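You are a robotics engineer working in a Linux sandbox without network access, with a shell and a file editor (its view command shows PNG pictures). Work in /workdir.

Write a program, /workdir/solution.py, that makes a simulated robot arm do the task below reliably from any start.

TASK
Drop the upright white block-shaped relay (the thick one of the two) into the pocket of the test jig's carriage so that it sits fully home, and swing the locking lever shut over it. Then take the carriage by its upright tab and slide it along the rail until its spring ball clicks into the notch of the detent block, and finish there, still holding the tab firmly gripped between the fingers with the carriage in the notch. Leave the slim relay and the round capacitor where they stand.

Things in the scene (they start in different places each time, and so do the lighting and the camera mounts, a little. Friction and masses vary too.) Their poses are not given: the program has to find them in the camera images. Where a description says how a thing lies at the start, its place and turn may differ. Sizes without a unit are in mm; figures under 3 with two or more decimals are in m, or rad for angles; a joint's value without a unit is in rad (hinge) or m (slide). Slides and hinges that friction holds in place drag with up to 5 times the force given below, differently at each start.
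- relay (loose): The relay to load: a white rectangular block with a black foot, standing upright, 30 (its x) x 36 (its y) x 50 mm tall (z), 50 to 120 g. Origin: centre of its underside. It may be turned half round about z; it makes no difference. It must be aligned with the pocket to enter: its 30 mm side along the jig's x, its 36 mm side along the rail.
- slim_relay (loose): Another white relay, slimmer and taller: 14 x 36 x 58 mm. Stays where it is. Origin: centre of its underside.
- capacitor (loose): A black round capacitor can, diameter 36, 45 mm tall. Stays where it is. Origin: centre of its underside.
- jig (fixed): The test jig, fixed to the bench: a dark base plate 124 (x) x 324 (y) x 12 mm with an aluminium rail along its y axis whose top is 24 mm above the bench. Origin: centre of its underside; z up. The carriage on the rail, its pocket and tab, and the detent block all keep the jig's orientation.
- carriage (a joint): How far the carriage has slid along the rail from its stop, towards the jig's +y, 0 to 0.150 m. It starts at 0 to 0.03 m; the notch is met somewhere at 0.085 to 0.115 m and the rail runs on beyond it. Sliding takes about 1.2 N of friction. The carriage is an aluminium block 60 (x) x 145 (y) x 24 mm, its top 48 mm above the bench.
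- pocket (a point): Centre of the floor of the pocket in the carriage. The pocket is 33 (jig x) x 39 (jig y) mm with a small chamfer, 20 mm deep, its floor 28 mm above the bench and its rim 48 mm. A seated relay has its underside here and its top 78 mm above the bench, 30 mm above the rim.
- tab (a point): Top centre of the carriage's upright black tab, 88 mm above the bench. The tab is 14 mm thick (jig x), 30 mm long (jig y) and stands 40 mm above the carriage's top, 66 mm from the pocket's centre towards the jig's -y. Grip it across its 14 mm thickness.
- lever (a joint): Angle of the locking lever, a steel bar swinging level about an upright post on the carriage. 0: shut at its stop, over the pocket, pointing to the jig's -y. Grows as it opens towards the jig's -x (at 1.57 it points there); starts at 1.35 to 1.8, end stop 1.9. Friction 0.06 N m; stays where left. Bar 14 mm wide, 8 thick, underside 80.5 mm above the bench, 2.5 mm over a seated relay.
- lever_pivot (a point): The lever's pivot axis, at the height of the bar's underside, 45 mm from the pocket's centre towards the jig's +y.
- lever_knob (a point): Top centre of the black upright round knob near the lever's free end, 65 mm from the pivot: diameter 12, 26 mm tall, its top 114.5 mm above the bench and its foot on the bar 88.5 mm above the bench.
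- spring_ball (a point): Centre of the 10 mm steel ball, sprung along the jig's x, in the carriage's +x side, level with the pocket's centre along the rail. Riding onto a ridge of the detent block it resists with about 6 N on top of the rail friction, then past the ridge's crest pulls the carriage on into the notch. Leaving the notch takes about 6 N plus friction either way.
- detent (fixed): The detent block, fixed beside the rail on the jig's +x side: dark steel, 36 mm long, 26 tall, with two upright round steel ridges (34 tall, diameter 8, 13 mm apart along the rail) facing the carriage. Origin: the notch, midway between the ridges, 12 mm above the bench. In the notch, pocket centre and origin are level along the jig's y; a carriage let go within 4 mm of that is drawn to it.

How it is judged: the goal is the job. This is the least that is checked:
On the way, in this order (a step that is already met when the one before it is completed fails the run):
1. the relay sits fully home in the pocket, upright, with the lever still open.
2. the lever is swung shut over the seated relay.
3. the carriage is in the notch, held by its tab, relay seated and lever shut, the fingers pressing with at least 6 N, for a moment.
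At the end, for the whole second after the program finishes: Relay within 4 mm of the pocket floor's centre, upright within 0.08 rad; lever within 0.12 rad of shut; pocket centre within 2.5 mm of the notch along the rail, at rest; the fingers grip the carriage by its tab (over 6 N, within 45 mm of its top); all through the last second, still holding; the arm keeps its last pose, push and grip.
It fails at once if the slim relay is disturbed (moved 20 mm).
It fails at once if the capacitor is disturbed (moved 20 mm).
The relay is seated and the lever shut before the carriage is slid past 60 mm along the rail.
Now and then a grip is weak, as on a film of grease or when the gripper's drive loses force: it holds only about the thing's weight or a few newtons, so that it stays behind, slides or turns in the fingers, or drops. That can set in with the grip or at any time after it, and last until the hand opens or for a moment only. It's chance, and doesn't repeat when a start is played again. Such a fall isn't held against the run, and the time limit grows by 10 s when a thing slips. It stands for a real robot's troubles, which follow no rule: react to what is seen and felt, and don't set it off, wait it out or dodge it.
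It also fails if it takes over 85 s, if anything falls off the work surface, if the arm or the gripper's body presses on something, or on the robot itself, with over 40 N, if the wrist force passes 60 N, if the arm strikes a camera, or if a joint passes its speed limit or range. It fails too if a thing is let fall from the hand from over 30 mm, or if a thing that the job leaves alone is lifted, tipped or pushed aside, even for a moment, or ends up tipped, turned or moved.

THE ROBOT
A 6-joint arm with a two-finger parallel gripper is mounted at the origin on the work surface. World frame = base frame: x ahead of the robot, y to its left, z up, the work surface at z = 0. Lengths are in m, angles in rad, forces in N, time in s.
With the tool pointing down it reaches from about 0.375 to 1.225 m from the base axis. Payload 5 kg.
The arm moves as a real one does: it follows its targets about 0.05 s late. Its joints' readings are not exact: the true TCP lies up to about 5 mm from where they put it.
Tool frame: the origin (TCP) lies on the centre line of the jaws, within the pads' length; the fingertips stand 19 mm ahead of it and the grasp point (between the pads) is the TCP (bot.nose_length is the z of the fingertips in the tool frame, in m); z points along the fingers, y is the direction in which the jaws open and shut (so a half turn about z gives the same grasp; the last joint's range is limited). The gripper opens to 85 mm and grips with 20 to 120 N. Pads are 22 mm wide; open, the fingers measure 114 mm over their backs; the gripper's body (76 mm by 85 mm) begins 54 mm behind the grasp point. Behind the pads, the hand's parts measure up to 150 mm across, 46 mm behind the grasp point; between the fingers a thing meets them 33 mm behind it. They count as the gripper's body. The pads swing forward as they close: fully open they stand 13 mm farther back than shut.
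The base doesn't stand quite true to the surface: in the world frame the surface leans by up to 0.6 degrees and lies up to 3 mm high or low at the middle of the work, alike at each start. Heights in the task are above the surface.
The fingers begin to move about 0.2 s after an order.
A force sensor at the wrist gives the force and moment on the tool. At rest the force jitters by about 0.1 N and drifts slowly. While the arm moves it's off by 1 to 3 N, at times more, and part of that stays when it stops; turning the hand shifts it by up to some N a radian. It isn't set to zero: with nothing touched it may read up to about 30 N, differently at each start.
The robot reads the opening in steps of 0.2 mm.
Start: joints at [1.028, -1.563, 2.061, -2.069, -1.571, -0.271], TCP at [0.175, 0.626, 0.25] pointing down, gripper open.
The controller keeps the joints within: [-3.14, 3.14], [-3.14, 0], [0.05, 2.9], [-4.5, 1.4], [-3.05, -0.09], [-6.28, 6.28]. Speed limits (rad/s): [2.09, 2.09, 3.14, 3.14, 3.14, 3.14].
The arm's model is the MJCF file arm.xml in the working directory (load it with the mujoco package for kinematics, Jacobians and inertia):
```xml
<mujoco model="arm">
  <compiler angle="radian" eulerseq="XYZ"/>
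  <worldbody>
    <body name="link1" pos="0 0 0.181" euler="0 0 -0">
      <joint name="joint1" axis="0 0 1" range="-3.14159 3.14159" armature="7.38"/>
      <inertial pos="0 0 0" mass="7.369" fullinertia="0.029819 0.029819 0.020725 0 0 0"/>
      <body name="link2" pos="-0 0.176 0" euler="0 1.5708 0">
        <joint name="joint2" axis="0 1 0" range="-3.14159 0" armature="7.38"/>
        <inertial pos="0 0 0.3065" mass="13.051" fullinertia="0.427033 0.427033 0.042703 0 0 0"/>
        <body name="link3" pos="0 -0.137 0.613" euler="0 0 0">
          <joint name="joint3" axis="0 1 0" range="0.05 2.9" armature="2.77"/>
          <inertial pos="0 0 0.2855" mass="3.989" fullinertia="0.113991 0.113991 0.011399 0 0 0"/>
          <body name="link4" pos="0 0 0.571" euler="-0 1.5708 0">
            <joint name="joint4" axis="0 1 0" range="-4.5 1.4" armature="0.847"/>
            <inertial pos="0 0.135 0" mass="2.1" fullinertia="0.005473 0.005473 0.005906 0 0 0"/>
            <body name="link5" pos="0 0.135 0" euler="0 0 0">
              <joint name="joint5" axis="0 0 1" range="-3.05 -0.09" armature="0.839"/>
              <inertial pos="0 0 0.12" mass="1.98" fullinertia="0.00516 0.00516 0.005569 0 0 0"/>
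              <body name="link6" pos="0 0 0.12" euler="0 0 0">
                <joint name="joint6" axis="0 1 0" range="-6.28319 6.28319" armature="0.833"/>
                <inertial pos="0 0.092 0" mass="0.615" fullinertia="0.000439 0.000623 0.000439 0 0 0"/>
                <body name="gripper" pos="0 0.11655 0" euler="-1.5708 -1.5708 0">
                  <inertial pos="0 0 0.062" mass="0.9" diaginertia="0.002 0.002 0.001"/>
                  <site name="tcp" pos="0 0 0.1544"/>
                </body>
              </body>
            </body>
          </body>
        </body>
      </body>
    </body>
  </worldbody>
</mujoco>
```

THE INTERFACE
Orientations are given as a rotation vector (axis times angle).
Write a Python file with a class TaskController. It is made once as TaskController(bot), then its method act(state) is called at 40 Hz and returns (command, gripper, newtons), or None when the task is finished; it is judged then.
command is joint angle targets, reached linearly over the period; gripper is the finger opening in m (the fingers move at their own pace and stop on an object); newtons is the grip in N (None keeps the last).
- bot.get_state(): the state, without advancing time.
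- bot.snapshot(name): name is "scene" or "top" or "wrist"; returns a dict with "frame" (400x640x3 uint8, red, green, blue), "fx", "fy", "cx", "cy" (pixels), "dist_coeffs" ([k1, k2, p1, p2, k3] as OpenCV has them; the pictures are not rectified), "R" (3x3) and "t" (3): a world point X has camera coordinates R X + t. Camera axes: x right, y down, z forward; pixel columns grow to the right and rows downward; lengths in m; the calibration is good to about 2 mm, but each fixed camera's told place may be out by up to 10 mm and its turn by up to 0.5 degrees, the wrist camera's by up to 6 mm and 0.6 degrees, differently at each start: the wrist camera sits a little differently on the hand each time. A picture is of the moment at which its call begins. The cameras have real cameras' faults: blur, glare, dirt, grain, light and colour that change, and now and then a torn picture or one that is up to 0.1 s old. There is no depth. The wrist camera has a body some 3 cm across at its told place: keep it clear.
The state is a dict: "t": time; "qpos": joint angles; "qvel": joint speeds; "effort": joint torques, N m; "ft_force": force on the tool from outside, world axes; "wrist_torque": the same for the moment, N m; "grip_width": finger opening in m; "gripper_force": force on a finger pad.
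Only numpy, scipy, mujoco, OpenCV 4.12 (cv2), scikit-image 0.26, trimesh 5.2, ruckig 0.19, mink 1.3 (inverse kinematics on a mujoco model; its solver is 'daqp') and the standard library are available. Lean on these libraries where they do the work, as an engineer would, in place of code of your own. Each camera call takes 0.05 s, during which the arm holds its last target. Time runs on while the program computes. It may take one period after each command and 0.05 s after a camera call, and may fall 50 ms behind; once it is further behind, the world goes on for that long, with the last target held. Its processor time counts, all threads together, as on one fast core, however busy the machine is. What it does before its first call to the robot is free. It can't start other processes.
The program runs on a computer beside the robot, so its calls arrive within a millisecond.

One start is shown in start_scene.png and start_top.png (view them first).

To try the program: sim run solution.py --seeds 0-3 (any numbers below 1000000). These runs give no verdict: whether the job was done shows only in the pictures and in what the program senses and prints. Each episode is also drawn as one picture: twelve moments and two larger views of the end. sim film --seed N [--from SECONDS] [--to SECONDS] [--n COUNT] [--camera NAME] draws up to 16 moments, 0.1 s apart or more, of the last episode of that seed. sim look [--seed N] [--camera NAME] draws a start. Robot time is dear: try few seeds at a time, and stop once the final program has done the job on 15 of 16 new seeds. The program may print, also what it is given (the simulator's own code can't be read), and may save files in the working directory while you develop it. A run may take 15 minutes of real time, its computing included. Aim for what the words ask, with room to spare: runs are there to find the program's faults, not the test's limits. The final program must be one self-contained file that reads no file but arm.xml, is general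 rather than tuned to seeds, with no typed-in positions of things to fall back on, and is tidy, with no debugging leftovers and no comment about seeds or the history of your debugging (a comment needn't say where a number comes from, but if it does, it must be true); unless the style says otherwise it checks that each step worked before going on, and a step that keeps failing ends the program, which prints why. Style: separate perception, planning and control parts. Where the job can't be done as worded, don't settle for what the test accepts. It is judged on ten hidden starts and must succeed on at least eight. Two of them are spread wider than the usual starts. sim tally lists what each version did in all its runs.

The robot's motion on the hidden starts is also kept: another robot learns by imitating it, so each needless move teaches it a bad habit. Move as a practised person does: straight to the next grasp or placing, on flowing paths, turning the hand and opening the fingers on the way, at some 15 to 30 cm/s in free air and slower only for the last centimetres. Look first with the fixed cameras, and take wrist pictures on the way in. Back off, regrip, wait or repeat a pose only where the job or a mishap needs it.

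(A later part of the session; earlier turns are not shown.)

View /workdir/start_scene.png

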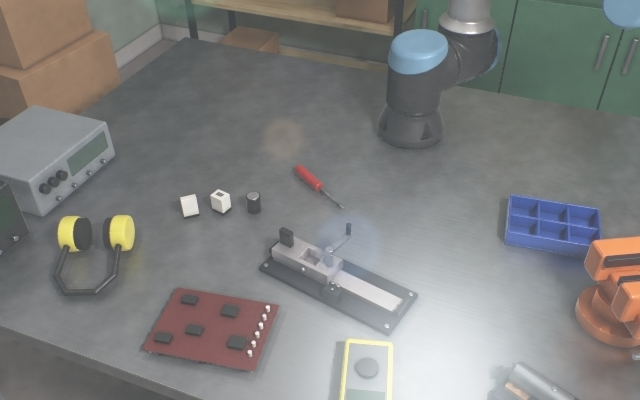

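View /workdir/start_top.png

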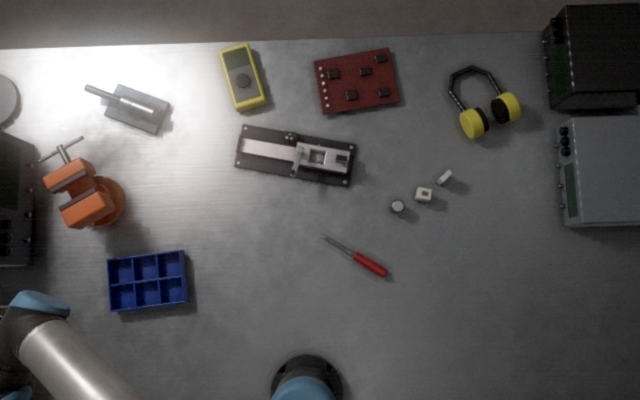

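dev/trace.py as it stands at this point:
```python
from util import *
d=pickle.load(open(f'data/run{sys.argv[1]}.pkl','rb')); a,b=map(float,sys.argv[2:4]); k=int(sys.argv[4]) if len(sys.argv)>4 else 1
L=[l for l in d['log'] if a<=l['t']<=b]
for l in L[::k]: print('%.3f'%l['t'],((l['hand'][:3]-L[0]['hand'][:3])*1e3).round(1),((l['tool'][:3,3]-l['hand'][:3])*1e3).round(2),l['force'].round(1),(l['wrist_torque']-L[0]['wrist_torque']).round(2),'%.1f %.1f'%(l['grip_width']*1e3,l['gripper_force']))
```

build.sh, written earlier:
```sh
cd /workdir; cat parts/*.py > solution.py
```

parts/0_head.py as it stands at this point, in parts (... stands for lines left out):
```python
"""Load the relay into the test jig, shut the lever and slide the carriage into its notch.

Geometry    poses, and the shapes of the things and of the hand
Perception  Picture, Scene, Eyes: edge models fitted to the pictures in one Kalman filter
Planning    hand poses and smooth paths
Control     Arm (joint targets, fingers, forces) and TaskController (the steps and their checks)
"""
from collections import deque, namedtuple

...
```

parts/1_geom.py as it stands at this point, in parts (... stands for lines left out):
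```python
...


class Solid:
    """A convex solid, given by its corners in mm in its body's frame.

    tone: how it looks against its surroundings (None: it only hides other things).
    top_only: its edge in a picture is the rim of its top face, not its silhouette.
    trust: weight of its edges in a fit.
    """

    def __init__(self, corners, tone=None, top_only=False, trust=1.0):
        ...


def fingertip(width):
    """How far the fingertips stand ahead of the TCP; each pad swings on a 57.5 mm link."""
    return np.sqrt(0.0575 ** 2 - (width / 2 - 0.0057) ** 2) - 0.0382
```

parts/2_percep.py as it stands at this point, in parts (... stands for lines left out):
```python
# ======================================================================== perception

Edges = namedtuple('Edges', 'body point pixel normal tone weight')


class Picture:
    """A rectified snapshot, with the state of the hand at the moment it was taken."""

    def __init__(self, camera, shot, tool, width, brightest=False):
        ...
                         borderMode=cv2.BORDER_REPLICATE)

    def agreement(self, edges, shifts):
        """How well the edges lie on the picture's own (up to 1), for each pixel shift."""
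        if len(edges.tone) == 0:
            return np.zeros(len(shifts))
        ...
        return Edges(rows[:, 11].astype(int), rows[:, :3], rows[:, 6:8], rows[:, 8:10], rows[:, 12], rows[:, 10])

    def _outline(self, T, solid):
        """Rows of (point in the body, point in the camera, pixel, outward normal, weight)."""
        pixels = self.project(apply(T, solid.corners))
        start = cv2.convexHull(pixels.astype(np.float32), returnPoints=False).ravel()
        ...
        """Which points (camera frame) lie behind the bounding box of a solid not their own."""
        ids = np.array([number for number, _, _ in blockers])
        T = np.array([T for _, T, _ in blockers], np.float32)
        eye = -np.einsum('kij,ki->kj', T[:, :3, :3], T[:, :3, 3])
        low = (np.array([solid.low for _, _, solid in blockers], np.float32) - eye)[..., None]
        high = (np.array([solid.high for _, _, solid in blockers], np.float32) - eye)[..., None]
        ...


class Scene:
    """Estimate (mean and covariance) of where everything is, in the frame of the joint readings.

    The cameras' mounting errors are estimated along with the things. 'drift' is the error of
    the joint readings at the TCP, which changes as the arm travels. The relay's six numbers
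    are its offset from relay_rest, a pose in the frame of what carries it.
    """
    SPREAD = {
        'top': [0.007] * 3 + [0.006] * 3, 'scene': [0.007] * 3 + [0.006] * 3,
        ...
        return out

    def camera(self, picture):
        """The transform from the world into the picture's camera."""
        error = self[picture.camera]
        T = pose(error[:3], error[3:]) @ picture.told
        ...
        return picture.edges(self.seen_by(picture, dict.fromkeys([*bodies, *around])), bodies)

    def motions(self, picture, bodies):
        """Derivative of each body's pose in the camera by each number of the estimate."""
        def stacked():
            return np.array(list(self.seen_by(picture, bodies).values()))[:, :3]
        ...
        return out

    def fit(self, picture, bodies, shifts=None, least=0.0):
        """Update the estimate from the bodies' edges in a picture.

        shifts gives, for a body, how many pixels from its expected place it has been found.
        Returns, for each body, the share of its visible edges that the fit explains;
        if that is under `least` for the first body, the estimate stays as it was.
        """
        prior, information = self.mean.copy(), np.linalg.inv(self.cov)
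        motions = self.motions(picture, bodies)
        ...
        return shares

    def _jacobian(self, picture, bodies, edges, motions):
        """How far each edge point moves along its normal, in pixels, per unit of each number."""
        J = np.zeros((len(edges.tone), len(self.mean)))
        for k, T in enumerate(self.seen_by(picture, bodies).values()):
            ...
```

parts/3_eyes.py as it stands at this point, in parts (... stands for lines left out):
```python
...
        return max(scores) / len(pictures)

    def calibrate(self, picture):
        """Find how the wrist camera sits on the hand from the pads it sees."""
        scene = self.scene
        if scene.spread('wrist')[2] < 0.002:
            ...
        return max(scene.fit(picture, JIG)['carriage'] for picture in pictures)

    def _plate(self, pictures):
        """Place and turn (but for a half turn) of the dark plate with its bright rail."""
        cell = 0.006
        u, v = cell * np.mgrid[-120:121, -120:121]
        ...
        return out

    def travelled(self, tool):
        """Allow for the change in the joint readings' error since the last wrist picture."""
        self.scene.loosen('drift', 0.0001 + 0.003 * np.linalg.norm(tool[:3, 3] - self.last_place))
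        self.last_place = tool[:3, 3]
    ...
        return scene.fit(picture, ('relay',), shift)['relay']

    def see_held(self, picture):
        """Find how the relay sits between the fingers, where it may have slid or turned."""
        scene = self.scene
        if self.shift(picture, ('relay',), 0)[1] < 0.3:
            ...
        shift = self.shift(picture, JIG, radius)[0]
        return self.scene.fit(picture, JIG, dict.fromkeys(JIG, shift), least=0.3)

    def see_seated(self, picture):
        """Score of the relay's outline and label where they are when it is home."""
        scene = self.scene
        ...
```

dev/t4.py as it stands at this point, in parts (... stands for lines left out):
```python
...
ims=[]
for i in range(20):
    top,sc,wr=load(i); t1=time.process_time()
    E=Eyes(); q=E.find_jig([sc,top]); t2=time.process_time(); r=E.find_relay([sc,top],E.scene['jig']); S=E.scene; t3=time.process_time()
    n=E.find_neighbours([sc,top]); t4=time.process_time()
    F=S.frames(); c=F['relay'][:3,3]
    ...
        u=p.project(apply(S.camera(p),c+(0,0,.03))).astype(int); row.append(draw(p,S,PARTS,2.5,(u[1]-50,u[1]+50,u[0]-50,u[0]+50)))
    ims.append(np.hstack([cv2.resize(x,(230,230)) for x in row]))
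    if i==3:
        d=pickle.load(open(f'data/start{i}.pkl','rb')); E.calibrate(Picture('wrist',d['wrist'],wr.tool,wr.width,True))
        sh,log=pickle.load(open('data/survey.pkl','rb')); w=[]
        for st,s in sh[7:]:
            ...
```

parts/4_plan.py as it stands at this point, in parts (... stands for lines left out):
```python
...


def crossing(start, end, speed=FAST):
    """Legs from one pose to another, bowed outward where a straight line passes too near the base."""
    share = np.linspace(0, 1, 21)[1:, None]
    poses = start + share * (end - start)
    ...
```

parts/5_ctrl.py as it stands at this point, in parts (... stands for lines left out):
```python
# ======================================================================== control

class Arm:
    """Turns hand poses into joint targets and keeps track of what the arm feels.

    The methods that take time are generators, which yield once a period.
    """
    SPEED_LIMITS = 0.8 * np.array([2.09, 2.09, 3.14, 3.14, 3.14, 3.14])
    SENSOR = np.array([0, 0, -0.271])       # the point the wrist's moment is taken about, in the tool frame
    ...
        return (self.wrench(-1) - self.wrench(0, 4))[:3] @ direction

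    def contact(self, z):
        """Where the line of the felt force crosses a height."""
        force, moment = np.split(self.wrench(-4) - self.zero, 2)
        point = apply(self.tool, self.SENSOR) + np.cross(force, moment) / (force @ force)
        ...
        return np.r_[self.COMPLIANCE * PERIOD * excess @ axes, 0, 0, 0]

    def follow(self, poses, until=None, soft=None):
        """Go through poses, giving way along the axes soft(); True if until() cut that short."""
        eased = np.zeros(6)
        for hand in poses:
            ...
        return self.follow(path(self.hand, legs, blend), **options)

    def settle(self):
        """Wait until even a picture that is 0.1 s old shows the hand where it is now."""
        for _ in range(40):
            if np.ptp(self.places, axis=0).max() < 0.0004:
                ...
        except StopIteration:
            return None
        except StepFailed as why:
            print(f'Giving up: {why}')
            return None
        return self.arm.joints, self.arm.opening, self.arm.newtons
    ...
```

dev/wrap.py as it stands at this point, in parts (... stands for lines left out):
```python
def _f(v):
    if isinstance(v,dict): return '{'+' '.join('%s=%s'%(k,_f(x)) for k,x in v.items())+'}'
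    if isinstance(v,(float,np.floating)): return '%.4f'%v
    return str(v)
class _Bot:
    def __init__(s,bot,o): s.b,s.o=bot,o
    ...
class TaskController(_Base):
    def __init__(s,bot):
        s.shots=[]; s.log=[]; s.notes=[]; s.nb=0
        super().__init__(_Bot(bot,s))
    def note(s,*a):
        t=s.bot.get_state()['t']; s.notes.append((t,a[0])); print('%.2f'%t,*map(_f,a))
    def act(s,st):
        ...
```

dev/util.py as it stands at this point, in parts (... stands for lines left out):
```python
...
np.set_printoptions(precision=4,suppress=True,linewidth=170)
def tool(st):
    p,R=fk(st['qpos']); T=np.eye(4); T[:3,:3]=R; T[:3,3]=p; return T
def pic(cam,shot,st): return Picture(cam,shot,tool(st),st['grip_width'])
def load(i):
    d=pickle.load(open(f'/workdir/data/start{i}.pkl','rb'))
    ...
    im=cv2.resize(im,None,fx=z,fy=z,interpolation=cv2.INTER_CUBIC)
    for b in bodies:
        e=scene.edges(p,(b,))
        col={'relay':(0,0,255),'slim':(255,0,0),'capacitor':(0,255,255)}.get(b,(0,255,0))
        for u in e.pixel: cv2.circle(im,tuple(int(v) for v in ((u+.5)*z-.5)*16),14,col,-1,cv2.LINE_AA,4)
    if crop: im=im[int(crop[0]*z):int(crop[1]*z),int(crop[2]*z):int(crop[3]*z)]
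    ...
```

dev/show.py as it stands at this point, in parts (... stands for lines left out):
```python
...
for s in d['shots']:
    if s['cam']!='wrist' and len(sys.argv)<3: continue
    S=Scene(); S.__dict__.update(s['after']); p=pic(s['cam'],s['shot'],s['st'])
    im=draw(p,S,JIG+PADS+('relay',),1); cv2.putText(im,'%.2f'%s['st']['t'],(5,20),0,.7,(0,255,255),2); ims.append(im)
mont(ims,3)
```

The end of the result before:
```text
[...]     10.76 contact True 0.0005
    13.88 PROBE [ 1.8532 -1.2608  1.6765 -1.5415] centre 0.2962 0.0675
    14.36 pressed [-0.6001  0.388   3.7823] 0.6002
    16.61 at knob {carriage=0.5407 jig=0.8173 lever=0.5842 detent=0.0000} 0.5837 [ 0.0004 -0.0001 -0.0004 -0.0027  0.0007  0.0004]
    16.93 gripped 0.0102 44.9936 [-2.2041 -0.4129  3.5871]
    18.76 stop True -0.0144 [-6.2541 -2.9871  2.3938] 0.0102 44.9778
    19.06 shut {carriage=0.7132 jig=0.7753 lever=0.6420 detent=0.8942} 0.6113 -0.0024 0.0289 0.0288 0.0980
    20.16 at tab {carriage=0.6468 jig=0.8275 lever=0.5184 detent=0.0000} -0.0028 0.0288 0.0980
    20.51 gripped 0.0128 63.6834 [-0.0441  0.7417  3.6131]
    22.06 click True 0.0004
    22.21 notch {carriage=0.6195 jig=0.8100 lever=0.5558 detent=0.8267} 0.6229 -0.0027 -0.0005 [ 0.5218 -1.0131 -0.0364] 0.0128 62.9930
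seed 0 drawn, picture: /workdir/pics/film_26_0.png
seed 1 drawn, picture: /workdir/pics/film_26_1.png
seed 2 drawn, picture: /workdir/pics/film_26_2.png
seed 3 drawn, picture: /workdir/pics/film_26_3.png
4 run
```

```bash
cd /workdir; export OMP_NUM_THREADS=1; python dev/show.py 1; cp pics/z.png pics/z2.png; python dev/show.py 0; python dev/trace.py 1 6.3 11.2 6
```

View /workdir/pics/z2.png

View /workdir/pics/z.png

```text
6.308 [0. 0. 0.] [ 0.07 -0.12  0.11] [ 0.6 -0.1  2.5] [0. 0. 0.] 29.3 39.3
6.458 [ 0.  -0.   0.2] [ 0.12 -0.2  -0.05] [0.1 0.4 3.6] [-0.05  0.03 -0.01] 29.3 39.3
6.608 [ 0. -0.  5.] [-0.08  0.13 -3.35] [ 0.   0.1 -1.8] [-0.1   0.06 -0.01] 29.3 39.5
6.758 [ 0.   0.  24.5] [ -0.24   0.32 -11.72] [ 0.2 -0.6 -2. ] [-0.11  0.05 -0.01] 29.3 39.5
6.908 [ 1.2  2.3 59.4] [ -1.14  -1.51 -17.67] [-0.3 -0.5 -2.4] [-0.18  0.09 -0.02] 29.3 39.5
7.058 [ 8.4 15.6 93.2] [ -4.18  -8.   -14.72] [-0.2 -1.2 -0.7] [-0.29  0.14 -0.01] 29.5 25.6
7.208 [ 22.1  41.2 113.4] [ -6.85 -13.34  -7.25] [-0.9 -0.6 -0.9] [-0.23  0.12 -0.02] 29.6 19.1
7.358 [ 39.   72.6 118.9] [ -7.92 -15.3   -0.92] [-0.8 -0.9  0.5] [-0.17  0.08 -0.02] 29.6 19.1
7.508 [ 56.7 105.6 119.1] [ -8.29 -15.48   0.04] [ 1.  -1.2 -0.4] [-0.13  0.06 -0.  ] 29.6 19.1
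7.658 [ 74.4 138.6 119.1] [ -8.32 -15.39  -0.05] [ 0.2 -1.1 -0.7] [-0.16  0.07 -0.01] 29.6 19.1
7.808 [ 92.2 171.6 119.1] [ -8.32 -15.38  -0.04] [ 1.  -0.7  0.2] [-0.15  0.05  0.01] 29.6 19.1
7.958 [109.9 204.7 119.1] [ -8.35 -15.39  -0.06] [ 2.3 -0.1 -0.2] [-0.17  0.04  0.  ] 29.6 19.1
8.108 [127.7 237.7 119.1] [ -8.33 -15.39  -0.05] [ 1.9  0.2 -0.6] [-0.17  0.04  0.03] 29.6 19.1
8.258 [145.4 270.8 119.1] [ -8.36 -15.39  -0.06] [ 2.2  0.2 -1.6] [-0.18  0.05  0.01] 29.6 19.1
8.408 [163.2 303.8 119.1] [ -8.34 -15.41  -0.06] [ 3.4 -0.4  0.1] [-0.18  0.02  0.05] 29.6 19.1
8.558 [180.9 336.9 119.1] [ -8.36 -15.4   -0.07] [ 2.7  0.9 -1.4] [-0.17  0.03  0.06] 29.6 19.1
8.708 [198.7 369.9 119.1] [ -8.35 -15.44  -0.06] [ 3.7  0.5 -2. ] [-0.19  0.01  0.05] 29.6 19.1
8.858 [216.4 402.9 119.1] [ -8.35 -15.43  -0.05] [ 4.1 -0.2 -0.8] [-0.19  0.01  0.06] 29.6 19.1
9.008 [232.9 433.6 117.1] [ -7.29 -13.57   1.49] [ 3.5  1.2 -1.5] [-0.1  -0.04  0.08] 29.6 19.1
9.158 [243.5 453.4 107.1] [-3.93 -7.53  5.89] [4.3 2.8 0.2] [-0.02 -0.1   0.09] 29.6 19.1
9.308 [247.6 461.   95.2] [-1.36 -2.41  4.85] [ 4.9  2.5 -1.3] [-0.08 -0.06  0.1 ] 29.6 19.1
9.458 [248.5 462.7  91.6] [-0.46 -0.32  0.47] [ 4.2  2.2 -1.8] [-0.15 -0.03  0.09] 29.6 19.1
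9.717 [248.6 462.8  91.5] [-0.07 -0.01 -0.04] [ 0.1 -0.1  0.1] [-0.18 -0.02  0.08] 29.6 19.1
9.867 [248.3 463.3  88.9] [ 0.33 -0.59  1.75] [ 0.6 -1.5  0.9] [-0.28 -0.03  0.09] 29.6 19.1
10.017 [247.8 464.4  83.8] [ 0.38 -0.79  2.48] [-0.1  0.5  0. ] [0.12 0.1  0.1 ] 29.6 19.1
10.167 [247.3 465.5  78.6] [ 0.2  -0.53  2.36] [-0.   0.4  1.4] [0.43 0.19 0.09] 29.6 19.1
10.317 [246.8 466.6  73.5] [ 0.19 -0.49  2.38] [0.7 0.1 1. ] [0.71 0.3  0.1 ] 29.6 19.1
10.467 [246.3 467.7  68.3] [ 0.19 -0.49  2.39] [-0.5  1.   1.3] [0.99 0.38 0.1 ] 29.6 19.1
10.617 [245.8 468.7  63.2] [ 0.17 -0.5   2.37] [0.1 1.6 0.4] [1.22 0.44 0.1 ] 29.6 19.1
10.767 [245.4 469.6  57.1] [-0.   -0.28  2.97] [-1.2  2.7 -0.1] [1.51 0.55 0.08] 29.2 47.3
10.917 [245.1 469.9  52.3] [0. 0. 0.] [-1.5  2.9  6.4] [ 0.49  0.52 -0.2 ] 29.2 49.0
11.067 [245.1 469.9  52.1] [-0.07  0.09 -0.04] [ 0.6 -1.1  0.9] [1.52 0.53 0.11] 29.2 47.1
```

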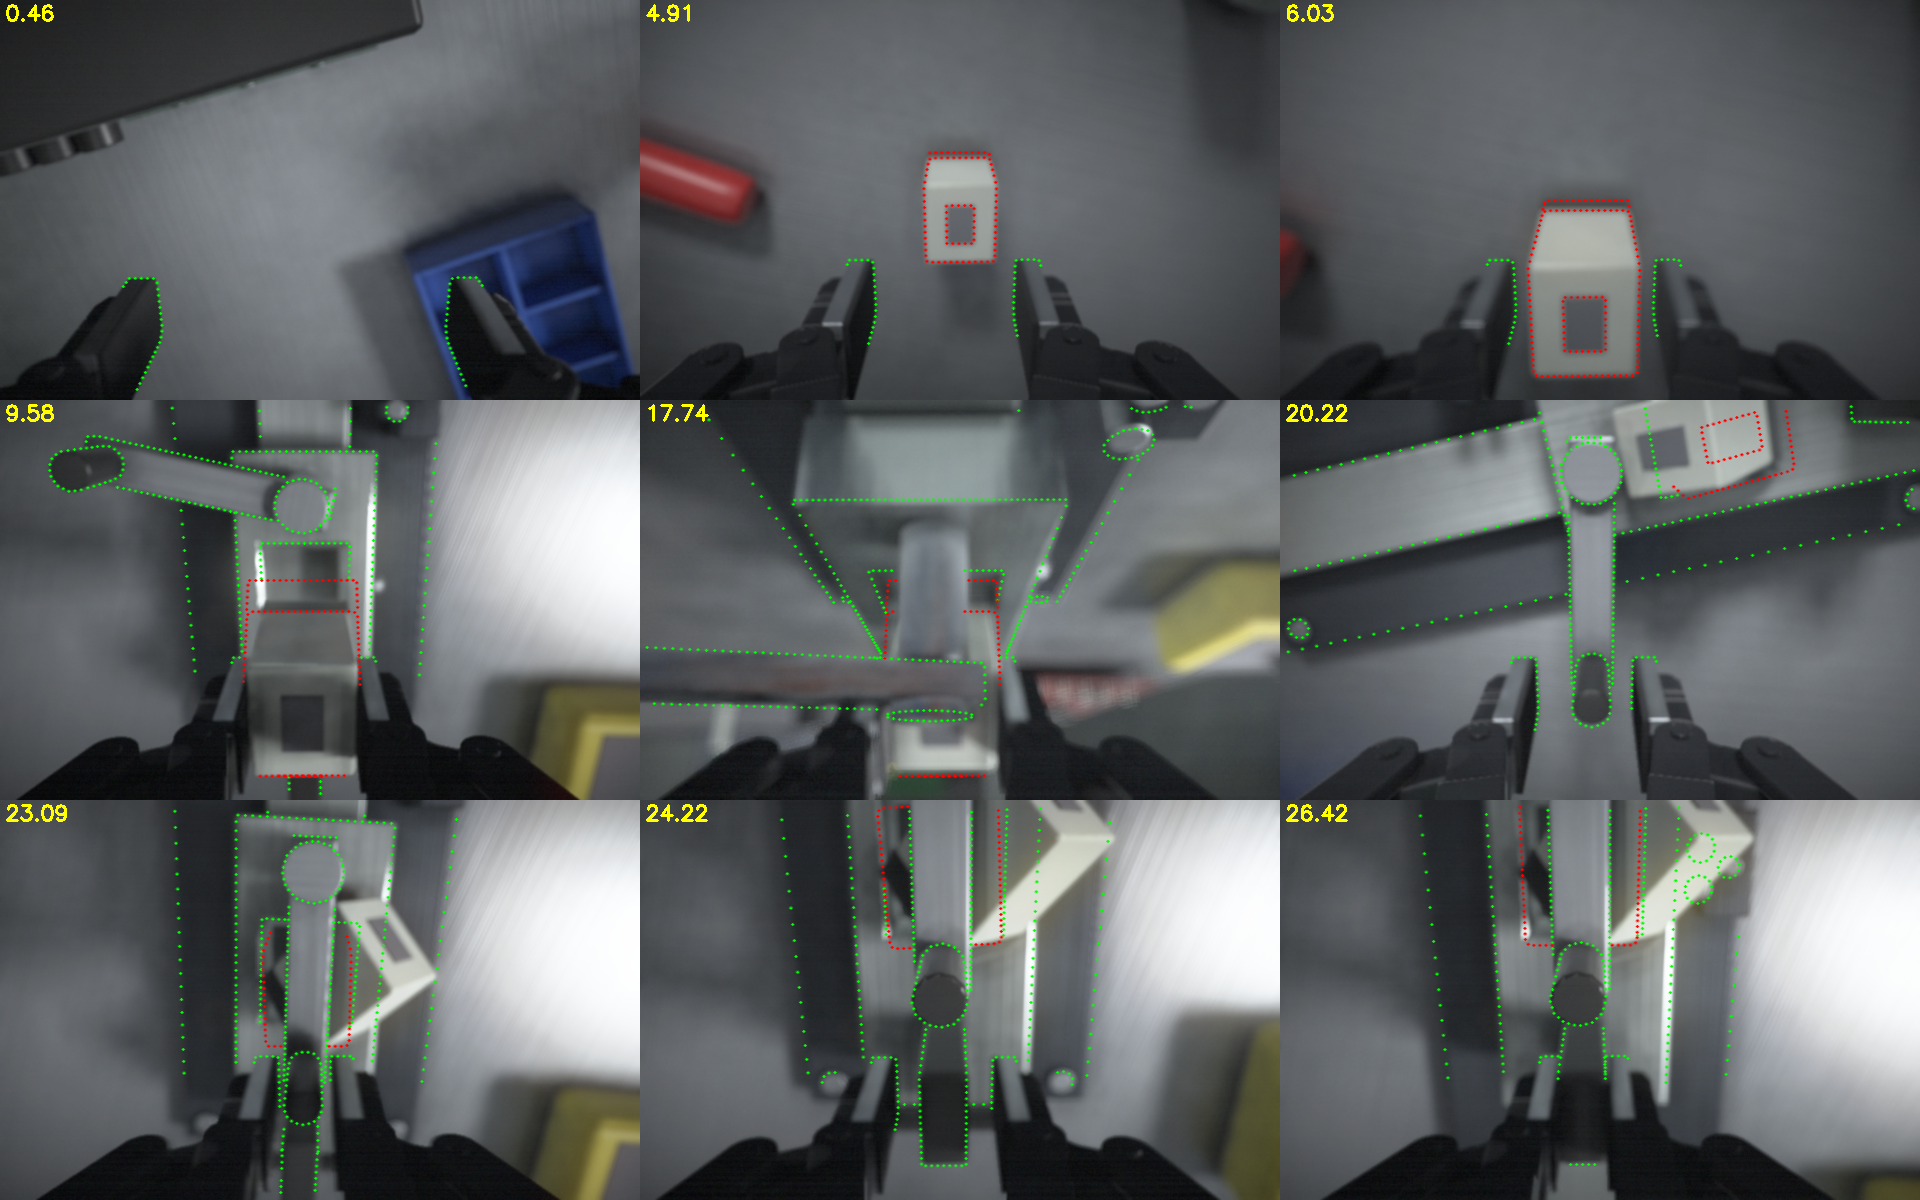

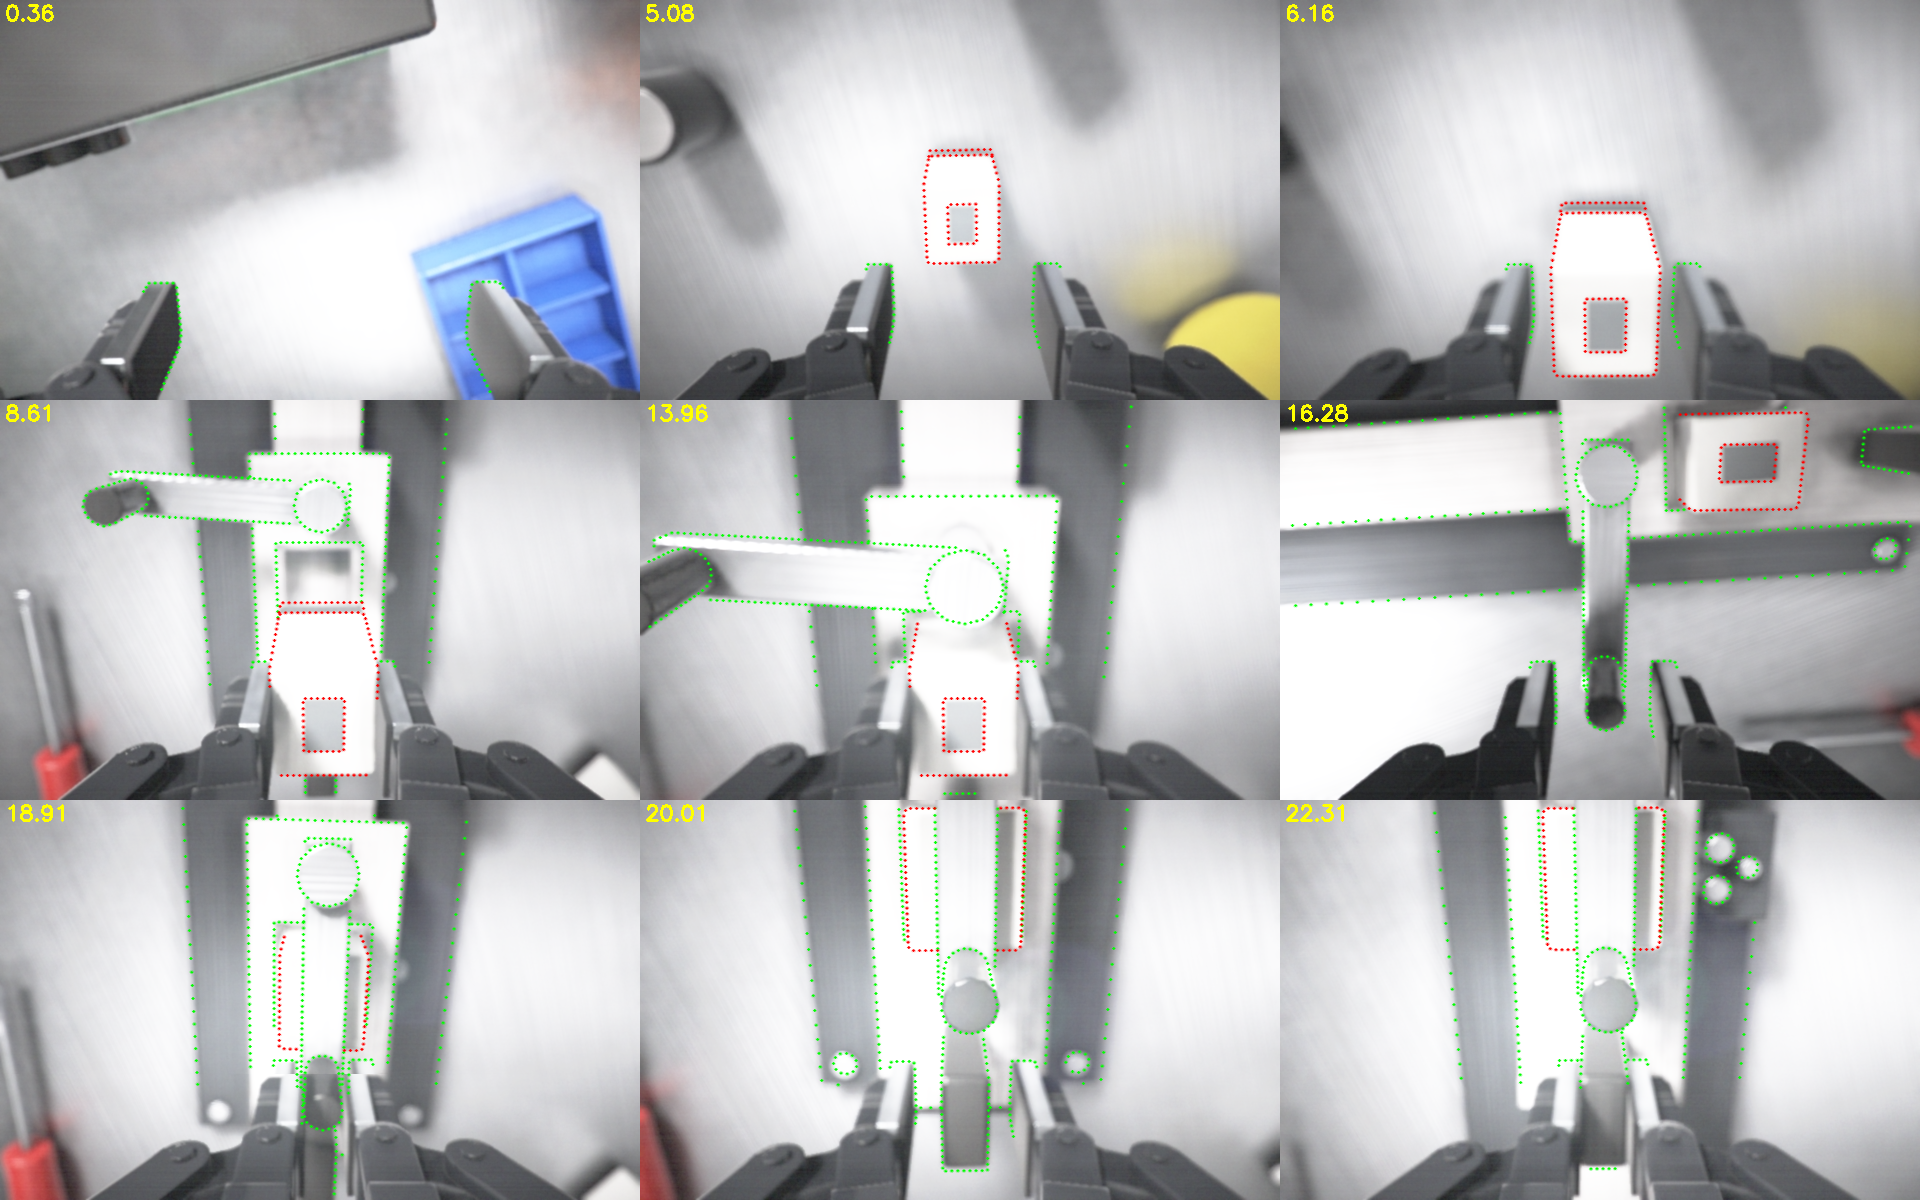

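```bash
cd /workdir; export OMP_NUM_THREADS=1
cat > parts/0_head.py <<'E'
"""Load the relay into the test jig, shut the lever and slide the carriage into its notch.

Geometry    poses, and the shapes of the things and of the pads
Perception  Picture, Scene, Eyes: the shapes' edges, fitted to the pictures in one Kalman filter
Planning    grasps, placings, clearances and smooth paths
Control     Arm (joint targets, fingers, forces) and TaskController (the steps and their checks)
"""
import copy
from collections import Counter, deque, namedtuple
from functools import lru_cache
from itertools import product

import cv2
import mink
import mujoco
import numpy as np
from scipy.spatial.transform import Rotation

cv2.setNumThreads(1)

MM = 1e-3
PERIOD = 0.025


E
cat > parts/1_geom.py <<'E'
# ============================================================================ geometry

def pose(position=(0, 0, 0), rotvec=(0, 0, 0)):
    T = np.eye(4)
    T[:3, :3] = cv2.Rodrigues(np.array(rotvec, float))[0]
    T[:3, 3] = position
    return T


def level_pose(x=0.0, y=0.0, z=0.0, yaw=0.0):
    c, s = np.cos(yaw), np.sin(yaw)
    return np.array([[c, -s, 0, x], [s, c, 0, y], [0, 0, 1, z], [0, 0, 0, 1.0]])


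def inverse(T):
    out = np.eye(4)
    out[:3, :3] = T[:3, :3].T
    out[:3, 3] = -T[:3, :3].T @ T[:3, 3]
    return out


def apply(T, points):
    return np.asarray(points) @ T[:3, :3].T + T[:3, 3]


def yaw_of(T):
    return np.arctan2(T[1, 0], T[0, 0])


def wrap(angle):
    return (angle + np.pi) % (2 * np.pi) - np.pi


def grid(radius, step):
    line = step * np.arange(-round(radius / step), round(radius / step) + 1)
    return np.stack(np.meshgrid(line, line), axis=-1).reshape(-1, 2).astype(float)


BRIGHT, DARK, EITHER = 1, -1, 0


class Solid:
    """A convex solid, given by its corners in mm in its body's frame.

    tone: how it looks against its surroundings (None: its edges are not used).
    top_only: its edge in a picture is the rim of its top face, not its silhouette.
    trust: weight of its edges in a fit.
    """

    def __init__(self, corners, tone=None, top_only=False, trust=1.0, is_round=False):
        corners = MM * np.unique(corners, axis=0)
        self.low, self.high = corners.min(0), corners.max(0)
        self.flat = self.low[2] == self.high[2]
        self.corners = corners[corners[:, 2] == self.high[2]] if top_only else corners
        self.tone, self.trust, self.is_round = tone, trust, is_round

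    def distance(self, points):
        """From the nearest of some points in the body's frame."""
        half = (self.high - self.low) / 2
        offset = np.abs(points - self.low - half)
        if self.is_round:
            offset, half = np.c_[np.hypot(offset[:, 0], offset[:, 1]), offset[:, 2]], half[1:]
        return np.linalg.norm(np.maximum(offset - half, 0), axis=1).min()


def box(x, y, z, *look, bevel=0, **options):
    corners = np.array(list(product(x, y, z)), float)
    inward = bevel * np.sign(corners.mean(0) - corners)
    return Solid(np.vstack([corners + inward * (1 - axis) for axis in np.eye(3)]), *look, **options)


def rod(x, y, radius, z, *look, **options):
    rim = 1.02 * radius * np.exp(2j * np.pi * np.arange(12) / 12)
    return Solid([(x + p.real, y + p.imag, c) for p in rim for c in z], *look, is_round=True, **options)


WORK_CENTRE = np.array([0.6, 0.0, 0.0])
RELAY_SIZE = np.array([0.030, 0.036, 0.050])
RELAY_MIDDLE = np.array([0.0, 0.0, 0.025])
POCKET_AT_STOP = -0.068     # along the jig's y
POCKET_FLOOR, POCKET_RIM = 0.028, 0.048
PIVOT_Y, KNOB_RADIUS, KNOB_TOP, KNOB_WIDTH = 0.045, 0.065, 0.1145, 0.012
TAB_Y, TAB_TOP, TAB_WIDTH = -0.066, 0.088, 0.014

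# Sizes are as the edges appear, which for bevelled things is a little under the true size.
# The jig's moving parts have their origins at bench height: the carriage below the pocket, the
# lever below its pivot, the detent level with the notch. A pad's origin is the middle of its tip.
SHAPES = {
    'jig': [box((-61.5, 61.5), (-161.5, 161.5), (0, 12), DARK, trust=0.4),
            box((-20, 20), (-156, 156), (12, 24), BRIGHT, top_only=True, trust=0.6),
            box((-25, 25), (138, 162), (12, 36)), box((-25, 25), (-162, -150), (12, 36)),
            *[rod(x, y, 5, (14,), BRIGHT, trust=0.6) for x in (-50, 50) for y in (-150, 150)]],
    'carriage': [box((-29.5, 29.5), (-85, 60), (24, 48), BRIGHT, top_only=True),
                 box((-19.2, 19.2), (-22, 22), (48,), DARK, trust=0.3),
                 box((-6.4, 6.4), (-80.4, -51.6), (48, 87.5), DARK, trust=0.6),
                 rod(0, 45, 7, (48, 80.5)),
                 rod(0, 45, 9, (88.5, 90.5), EITHER, top_only=True, trust=0.5)],
    'lever': [box((-7, 7), (-72, 10), (80.5, 88.5), EITHER, trust=0.5),
              rod(0, -65, 5.5, (88.5, 114), DARK)],
    'detent': [box((40, 58), (-18, 18), (12, 38)),
               *[rod(37.1, y, 4.4, (12, 46), BRIGHT, top_only=True) for y in (-6.5, 6.5)],
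               rod(48, 0, 3.5, (40,), BRIGHT, trust=0.6)],
    'relay': [box((-15, 15), (-18, 18), (8.8, 50), BRIGHT, bevel=1),
              box((-15, 15), (-18, 18), (0, 8.8), DARK, trust=0.4)],
    'label': [box((-5.75, 5.75), (-8.7, 8.7), (50.2,), DARK, trust=1.5)],
    'slim': [box((-7, 7), (-18, 18), (8, 58), BRIGHT), box((-7, 7), (-18, 18), (0, 8), DARK, trust=0.5)],
    'capacitor': [rod(0, 0, 18, (0, 45), DARK), rod(0, 0, 15, (45,), BRIGHT)],
    'pad': [Solid([(side * x, y, z) for side in (-1, 1) for y in (0.25, 7.1)
                   for x, z in ((10.6, -30), (10.6, -2.7), (7.9, 0))], DARK, trust=1.5),
            box((-12, 12), (6, 16), (-45, -10)), box((-13, 13), (-2, 10), (-45, -28)),
            box((-20, 20), (-2, 60), (-75, -36))],
}
SHAPES['other_pad'] = SHAPES['pad']
PADS = ('pad', 'other_pad')
JIG = ('carriage', 'jig', 'lever', 'detent')
RELAY = ('relay', 'label')


def fingertip(width):
    """How far the fingertips stand ahead of the TCP; each pad swings on a 57.5 mm link."""
    return np.sqrt(0.0575 ** 2 - (width / 2 - 0.0057) ** 2) - 0.0382


def middle(relay):
    return apply(relay, RELAY_MIDDLE)


def turned(relay, rotvec):
    """A pose of the relay, turned about its middle."""
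    return pose(middle(relay), rotvec) @ pose(-middle(relay)) @ relay


def resting(rotvec):
    """The relay, turned from upright, lying on the bench with its middle over the origin."""
    T = turned(np.eye(4), rotvec)
    T[2, 3] += np.abs(T[2, :3]) @ RELAY_SIZE / 2 - RELAY_MIDDLE[2]
    return T


def resting_poses(yaws):
    """Every way the relay can rest on the bench, with so many yaws to the half turn."""
    rests = {(0, 0, 0): 1, (np.pi / 2, 0, 0): 2, (0, np.pi / 2, 0): 2, (np.pi, 0, 0): 1}
    return [level_pose(yaw=k * np.pi / yaws) @ resting(rotvec)
            for rotvec, half_turns in rests.items() for k in range(half_turns * yaws)]


E
cat > parts/2_percep.py <<'E'
# ============================================================================ perception

Edges = namedtuple('Edges', 'body point pixel normal tone weight')


class Picture:
    """A rectified snapshot, with the state of the hand at the moment it was taken."""

    def __init__(self, camera, shot, tool, width, brightest=False):
        """With brightest, coloured things count as bright, which sets the dark pads off from them."""
        self.camera, self.tool, self.width = camera, tool, width
        self.focal = np.array([shot['fx'], shot['fy']])
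        self.centre = np.array([shot['cx'], shot['cy']])
        self.told = np.eye(4)
        self.told[:3, :3], self.told[:3, 3] = shot['R'], shot['t']
        frame = shot['frame']
        if np.any(shot['dist_coeffs']):
            K = np.array([[shot['fx'], 0, shot['cx']], [0, shot['fy'], shot['cy']], [0, 0, 1]])
            frame = cv2.undistort(frame, K, np.asarray(shot['dist_coeffs'], float))
        grey = cv2.cvtColor(frame, cv2.COLOR_RGB2HSV)[..., 2] if brightest else cv2.cvtColor(frame, cv2.COLOR_RGB2GRAY)
        self.size = np.array(grey.shape[::-1])
        self.scale = 3 if camera == 'wrist' else 1      # pixels across a blurred edge
        self.grey = cv2.GaussianBlur(grey.astype(np.float32), (0, 0), 0.3 + 0.3 * self.scale)
        coarse = cv2.GaussianBlur(self.grey, (0, 0), 0.1 + 0.7 * self.scale)
        gx, gy = (cv2.Sobel(coarse, cv2.CV_32F, *order, scale=1 / 8) for order in ((1, 0), (0, 1)))
        slope = cv2.magnitude(gx, gy)
        self.faint = max(2.5 * float(np.median(slope[::4, ::4])), 0.8 / self.scale)     # the slope of grain
        self.direction = [part / (slope + 2 * self.faint) for part in (gx, gy)]

    def without(self, earlier):
        """A copy that lacks the edges an earlier picture of the same fixed camera had too."""
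        out = copy.copy(self)
        shared = sum(new * old for new, old in zip(self.direction, earlier.direction))
        keep = np.clip(1 - shared / (sum(new * new for new in self.direction) + 1e-3), 0, 1)
        out.direction = [part * keep for part in self.direction]
        return out

    def softened(self, sigma):
        """A copy whose edges are spread wider, for coarse searches."""
        out = copy.copy(self)
        out.direction = [1.5 * cv2.GaussianBlur(part, (0, 0), sigma) for part in self.direction]
        return out

    def project(self, points):
        return points[..., :2] / np.maximum(points[..., 2:], 0.01) * self.focal + self.centre

    def brightness(self, pixels):
        return cv2.remap(self.grey, pixels.astype(np.float32), None, cv2.INTER_LINEAR, borderMode=cv2.BORDER_REPLICATE)

    def agreement(self, edges, shifts):
        """How well the edges lie on the picture's own (up to 1), for each pixel shift."""
        if len(edges.tone) == 0:
            return np.zeros(len(shifts))
        pixel, shifts = edges.pixel.astype(np.float32), shifts.astype(np.float32)
        columns, rows = (pixel[:, k, None] + shifts[:, k] for k in (0, 1))
        gx, gy = (cv2.remap(part, columns, rows, cv2.INTER_NEAREST if len(shifts) > 500 else cv2.INTER_LINEAR)
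                  for part in self.direction)
        rising = (edges.normal * np.where(edges.tone == BRIGHT, -1, 1)[:, None]).astype(np.float32)
        along = gx * rising[:, :1] + gy * rising[:, 1:]
        along *= np.abs(along)
        along[edges.tone == EITHER] = np.abs(along[edges.tone == EITHER])
        return (edges.weight / (edges.weight.sum() + 0.5)).astype(np.float32) @ along

    def offsets(self, edges, reach):
        """Distance along each normal to the picture's edge, and how clear that edge is (0 to 1)."""
        steps = np.arange(-np.ceil(reach) - 2, np.ceil(reach) + 3)
        profile = self.brightness(edges.pixel[:, None] + steps[:, None] * edges.normal[:, None])
        slope = (profile[:, 2:] - profile[:, :-2]) / 2
        slope = np.where(edges.tone[:, None] == EITHER, np.abs(slope), -edges.tone[:, None] * slope)
        before, here, after, steps = slope[:, :-2], slope[:, 1:-1], slope[:, 2:], steps[2:-2]
        peaks = here * ((here >= before) & (here > after) & (here > 0))
        best = np.arange(len(here)), np.argmax(peaks * np.exp(-(steps / reach) ** 2), axis=1)
        bend = np.maximum(2 * here[best] - before[best] - after[best], 1e-6)
        offset = steps[best[1]] + np.clip((after[best] - before[best]) / (2 * bend), -0.5, 0.5)
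        return offset, peaks[best] ** 2 / (peaks[best] ** 2 + (1.5 * self.faint) ** 2)

    def edges(self, frames, bodies, crop=True):
        """Points along the bodies' visible edges; frames maps them, and what may hide them, into the camera."""
        solids = [(body, T, solid) for body, T in frames.items() for solid in SHAPES[body]]
        rows = []
        for number, (body, T, solid) in enumerate(solids):
            if body in bodies and solid.tone is not None:
                outline = self._outline(T, solid)
                rows.append(np.hstack([outline, np.full((len(outline), 3), (bodies.index(body), solid.tone, number))]))
        rows = np.vstack(rows)
        if crop:
            margin = 2 * self.scale
            rows = rows[np.all((rows[:, 6:8] > margin) & (rows[:, 6:8] < self.size - margin), axis=1)]
        rows = rows[~self._hidden(rows[:, 3:6], rows[:, 13], solids)]
        return Edges(rows[:, 11].astype(int), rows[:, :3], rows[:, 6:8], rows[:, 8:10], rows[:, 12], rows[:, 10])

    def _outline(self, T, solid):
        """Rows of (point in the body, point in the camera, pixel, outward normal, weight)."""
        pixels = self.project(apply(T, solid.corners))
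        start = cv2.convexHull(pixels.astype(np.float32), returnPoints=False).ravel()
        end = np.append(start[1:], start[0])
        side = pixels[end] - pixels[start]
        length = np.hypot(*side.T) + 1e-9
        ends = np.cumsum(length)
        count = min(max(int(ends[-1] / (1.5 + 1.5 * self.scale)), 8), 130)
        places = (np.arange(count) + 0.5) * (ends[-1] / count)
        index = np.searchsorted(ends, places)
        first, last = solid.corners[start[index]], solid.corners[end[index]]
        point = last + ((ends[index] - places) / length[index])[:, None] * (first - last)
        seen = apply(T, point)
        normal = (side[:, ::-1] * (1, -1) / length[:, None])[index]
        # Errors along one edge are mostly the same error, so a long edge counts little more.
        weight = solid.trust * np.sqrt(ends[-1] / (4 * self.scale)) / count
        return np.hstack([point, seen, self.project(seen), normal, np.full((count, 1), weight)])

    @staticmethod
    def _hidden(points, owners, solids):
        """Which points (camera frame) lie behind the bounding box of a solid that is not their own."""
        T = np.array([T for _, T, _ in solids], np.float32)
        eye = -np.einsum('kij,ki->kj', T[:, :3, :3], T[:, :3, 3])
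        rays = T[:, :3, :3].transpose(0, 2, 1) @ points.T.astype(np.float32) + np.float32(1e-9)
        a = (np.array([solid.low for _, _, solid in solids], np.float32) - eye)[..., None] / rays
        b = (np.array([solid.high for _, _, solid in solids], np.float32) - eye)[..., None] / rays
        enter, leave = np.minimum(a, b).max(1), np.maximum(a, b).min(1)
        in_front = enter < 1 - 0.002 / np.linalg.norm(points, axis=1)
        return np.any((enter < leave) & (leave > 0) & in_front & (np.arange(len(T))[:, None] != owners), axis=0)


class Scene:
    """Estimate (mean and covariance) of where everything is, in the frame of the joint readings.

    The cameras' mounting errors are estimated along with the things. 'drift' is the error of
    the joint readings at the TCP, which changes as the arm travels. The relay's six numbers
    are its offset from relay_base, a pose in the frame of what carries it.
    """
    SPREAD = {
        'top': [0.007] * 3 + [0.006] * 3, 'scene': [0.007] * 3 + [0.006] * 3,
        'wrist': [0.004] * 3 + [0.006] * 3, 'drift': [0.0025] * 3, 'bench': [0.002, 0.007, 0.007],
        'jig': [0.05, 0.05, 0.2], 'slide': [0.02], 'lever': [0.2], 'notch': [0.02],
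        'relay': [0.05, 0.05, 1e-4, 1e-3, 1e-3, 0.3],
    }

    def __init__(self):
        ends = np.cumsum([len(spread) for spread in self.SPREAD.values()])
        self.at = {name: slice(end - len(spread), end) for (name, spread), end in zip(self.SPREAD.items(), ends)}
        self.mean = np.zeros(ends[-1])
        self.cov = np.diag(np.concatenate(list(self.SPREAD.values())) ** 2)
        self['slide'], self['lever'], self['notch'] = 0.015, np.pi / 2, 0.1
        self.known = set()          # the bodies that have been found
        self.neighbours = {}        # poses on the bench of the slim relay and the capacitor
        self.relay_on, self.relay_base = 'bench', np.eye(4)

    def __getitem__(self, name):
        value = self.mean[self.at[name]]
        return value[0] if len(value) == 1 else value.copy()

    def __setitem__(self, name, value):
        self.mean[self.at[name]] = value

    def loosen(self, name, spread):
        index = np.arange(len(self.mean))[self.at[name]]
        self.cov[index, index] += np.square(spread)

    def reset(self, name, value, spread):
        self[name] = value
        self.cov[self.at[name], :] = self.cov[:, self.at[name]] = 0
        self.loosen(name, spread)

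    def put_relay(self, carrier, base, spread=SPREAD['relay']):
        self.relay_on, self.relay_base = carrier, base
        self.known.update(RELAY)
        self.reset('relay', 0, spread)

    def grip_relay(self, tool):
        """The jaws have shut on the relay, which squares and centres it between them."""
        held = inverse(tool) @ self.frames(tool)['relay']
        across = held[:3, np.argmax(np.abs(held[1, :3]))]
        held = turned(held, np.cross(across * np.sign(across[1]), (0, 1, 0)))
        held[1, 3] -= middle(held)[1]
        self.put_relay('tool', held, [0.0005, 0.0003, 0.001, 0.003, 0.005, 0.003])

    def drop_relay(self, tool):
        """The relay has left the hand and is expected on the bench below."""
        frames = self.frames(tool)
        relay = inverse(frames['bench']) @ frames['relay']
        relay[2, 3] += np.abs(relay[2, :3]) @ RELAY_SIZE / 2 - middle(relay)[2]
        self.put_relay('bench', relay)
        self.known.difference_update(RELAY)

    def frames(self, tool=None, width=0.0):
        """Pose of every body; those of the pads, and of a held relay, need the tool's pose."""
        height, *lean = self['bench']
        bench = pose(self['drift'] + (0, 0, height), (*lean, 0))
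        bench[:3, 3] += WORK_CENTRE - bench[:3, :3] @ WORK_CENTRE
        x, y, yaw = self['jig']
        out = {body: bench @ T for body, T in self.neighbours.items()}
        out.update(bench=bench, jig=bench @ level_pose(x, y, 0, yaw), tool=tool)
        out['carriage'] = out['jig'] @ level_pose(y=POCKET_AT_STOP + self['slide'])
        out['lever'] = out['carriage'] @ level_pose(y=PIVOT_Y, yaw=-self['lever'])
        out['detent'] = out['jig'] @ level_pose(y=POCKET_AT_STOP + self['notch'])
        if out[self.relay_on] is not None:
            offset, base = self['relay'], self.relay_base
            moved = pose(middle(base) + offset[:3], offset[3:]) @ level_pose(*-middle(base)) @ base
            out['relay'] = out['label'] = out[self.relay_on] @ moved
        if tool is not None:
            out['pad'] = tool @ level_pose(0, width / 2, fingertip(width))
            out['other_pad'] = tool @ level_pose(0, -width / 2, fingertip(width), np.pi)
        return out

    def camera(self, picture):
        """The transform from the world into the picture's camera."""
        error = self[picture.camera]
        T = pose(error[:3], error[3:]) @ picture.told
        return T if picture.camera == 'wrist' else T @ level_pose(*-self['drift'])

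    def seen_by(self, picture, bodies):
        camera, frames = self.camera(picture), self.frames(picture.tool, picture.width)
        return {body: camera @ frames[body] for body in bodies}

    def edges(self, picture, bodies):
        return picture.edges(self.seen_by(picture, [*bodies, *sorted(self.known), *PADS]), bodies)

    def fit(self, picture, bodies, shifts=None, least=0.0):
        """Update the estimate from the bodies' edges in a picture.

        shifts gives, for a body, how many pixels from its expected place it has been found.
        Returns, for each body, the share of its visible edges that the fit explains;
        if no share reaches `least`, the estimate stays as it was.
        """
        prior, information = self.mean.copy(), np.linalg.inv(self.cov)
        motions = self._motions(picture, bodies)
        noise = 0.25 + 0.15 * picture.scale
        for reach in ([None] if shifts else []) + [2.5, 1.7, 1.2, 1.0]:
            edges = self.edges(picture, bodies)
            if len(edges.tone) == 0:
                self.mean = prior
                return dict.fromkeys(bodies, 0.0)
            if reach is None:
                shift = np.array([shifts[body] for body in bodies])[edges.body]
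                offset, clear, tolerance = np.sum(shift * edges.normal, axis=1), 0.2, 100
            else:
                offset, clear = picture.offsets(edges, reach * (1 + 0.7 * picture.scale))
                tolerance = 2 * reach * noise
            J = self._jacobian(picture, bodies, edges, motions)
            step = np.zeros(len(prior))
            for _ in range(3):
                weight = edges.weight * clear / (1 + ((offset - J @ step) / tolerance) ** 2) ** 2 / noise ** 2
                total = information + J.T @ (J * weight[:, None])
                step = np.linalg.solve(total, J.T @ (weight * offset) + information @ (prior - self.mean))
            self.mean += step
        explained = edges.weight * clear * (np.abs(offset - J @ step) < 3 * noise)
        shares = {body: explained[edges.body == k].sum() / (edges.weight[edges.body == k].sum() + 0.3)
                  for k, body in enumerate(bodies)}
        if max(shares.values()) < least:
            self.mean = prior
        else:
            self.cov = np.linalg.inv(total)
        return shares

    def _motions(self, picture, bodies):
        """Derivative of each body's pose in the camera by each number of the estimate."""
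        def stacked():
            return np.array(list(self.seen_by(picture, bodies).values()))[:, :3]

        here, step = stacked(), 1e-6
        out = np.zeros((*here.shape, len(self.mean)))
        for name in self.at.keys() - ({'top', 'scene', 'wrist'} - {picture.camera}):
            for k in range(self.at[name].start, self.at[name].stop):
                self.mean[k] += step
                out[..., k] = (stacked() - here) / step
                self.mean[k] -= step
        return out

    def _jacobian(self, picture, bodies, edges, motions):
        """How far each edge point moves along its normal, in pixels, per unit of each number."""
        J = np.zeros((len(edges.tone), len(self.mean)))
        for k, T in enumerate(self.seen_by(picture, bodies).values()):
            own = edges.body == k
            seen, across = apply(T, edges.point[own]), edges.normal[own] * picture.focal
            pull = np.c_[across, -np.sum(across * seen[:, :2], axis=1) / seen[:, 2]] / seen[:, 2:]
            point = np.c_[edges.point[own], np.ones(own.sum())]
            J[own] = (pull[:, :, None] * point[:, None]).reshape(-1, 12) @ motions[k].reshape(12, -1)
        return J


E
cat > parts/3_eyes.py <<'E'
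Match = namedtuple('Match', 'score pose')


class Eyes:
    """Finds the things in pictures and keeps the Scene up to date. Its looks return whether they succeeded."""

    def __init__(self):
        self.scene = Scene()
        self.calibrated = False
        self.last_place = WORK_CENTRE

    # ---- searches

    def shift(self, picture, bodies, radius):
        """The best score of the bodies' edges within some pixels of their place, and the shift that gives it."""
        shifts = grid(radius, picture.scale)
        score = picture.agreement(self.scene.edges(picture, bodies), shifts)
        return score.max(), shifts[np.argmax(score)]

    def scan(self, pictures, name, values, bodies, radius=0):
        """Set one entry of the scene to the value that suits the pictures best; returns the score."""
        scores = []
        for value in values:
            self.scene[name] = value
            scores.append(np.mean([self.shift(picture, bodies, radius)[0] for picture in pictures]))
        self.scene[name] = values[int(np.argmax(scores))]
        return max(scores)

    def match(self, pictures, bodies, poses, slides):
        """Try poses in the bench's frame, each at its best level slide; the matches, best first."""
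        slides = np.c_[slides, np.zeros(len(slides))]
        cameras = [self.scene.camera(picture) @ self.scene.frames()['bench'] for picture in pictures]
        matches = []
        for T in poses:
            score = 0
            for picture, camera in zip(pictures, cameras):
                shifts = picture.project(apply(camera, middle(T) + slides)) - picture.project(middle(camera @ T))
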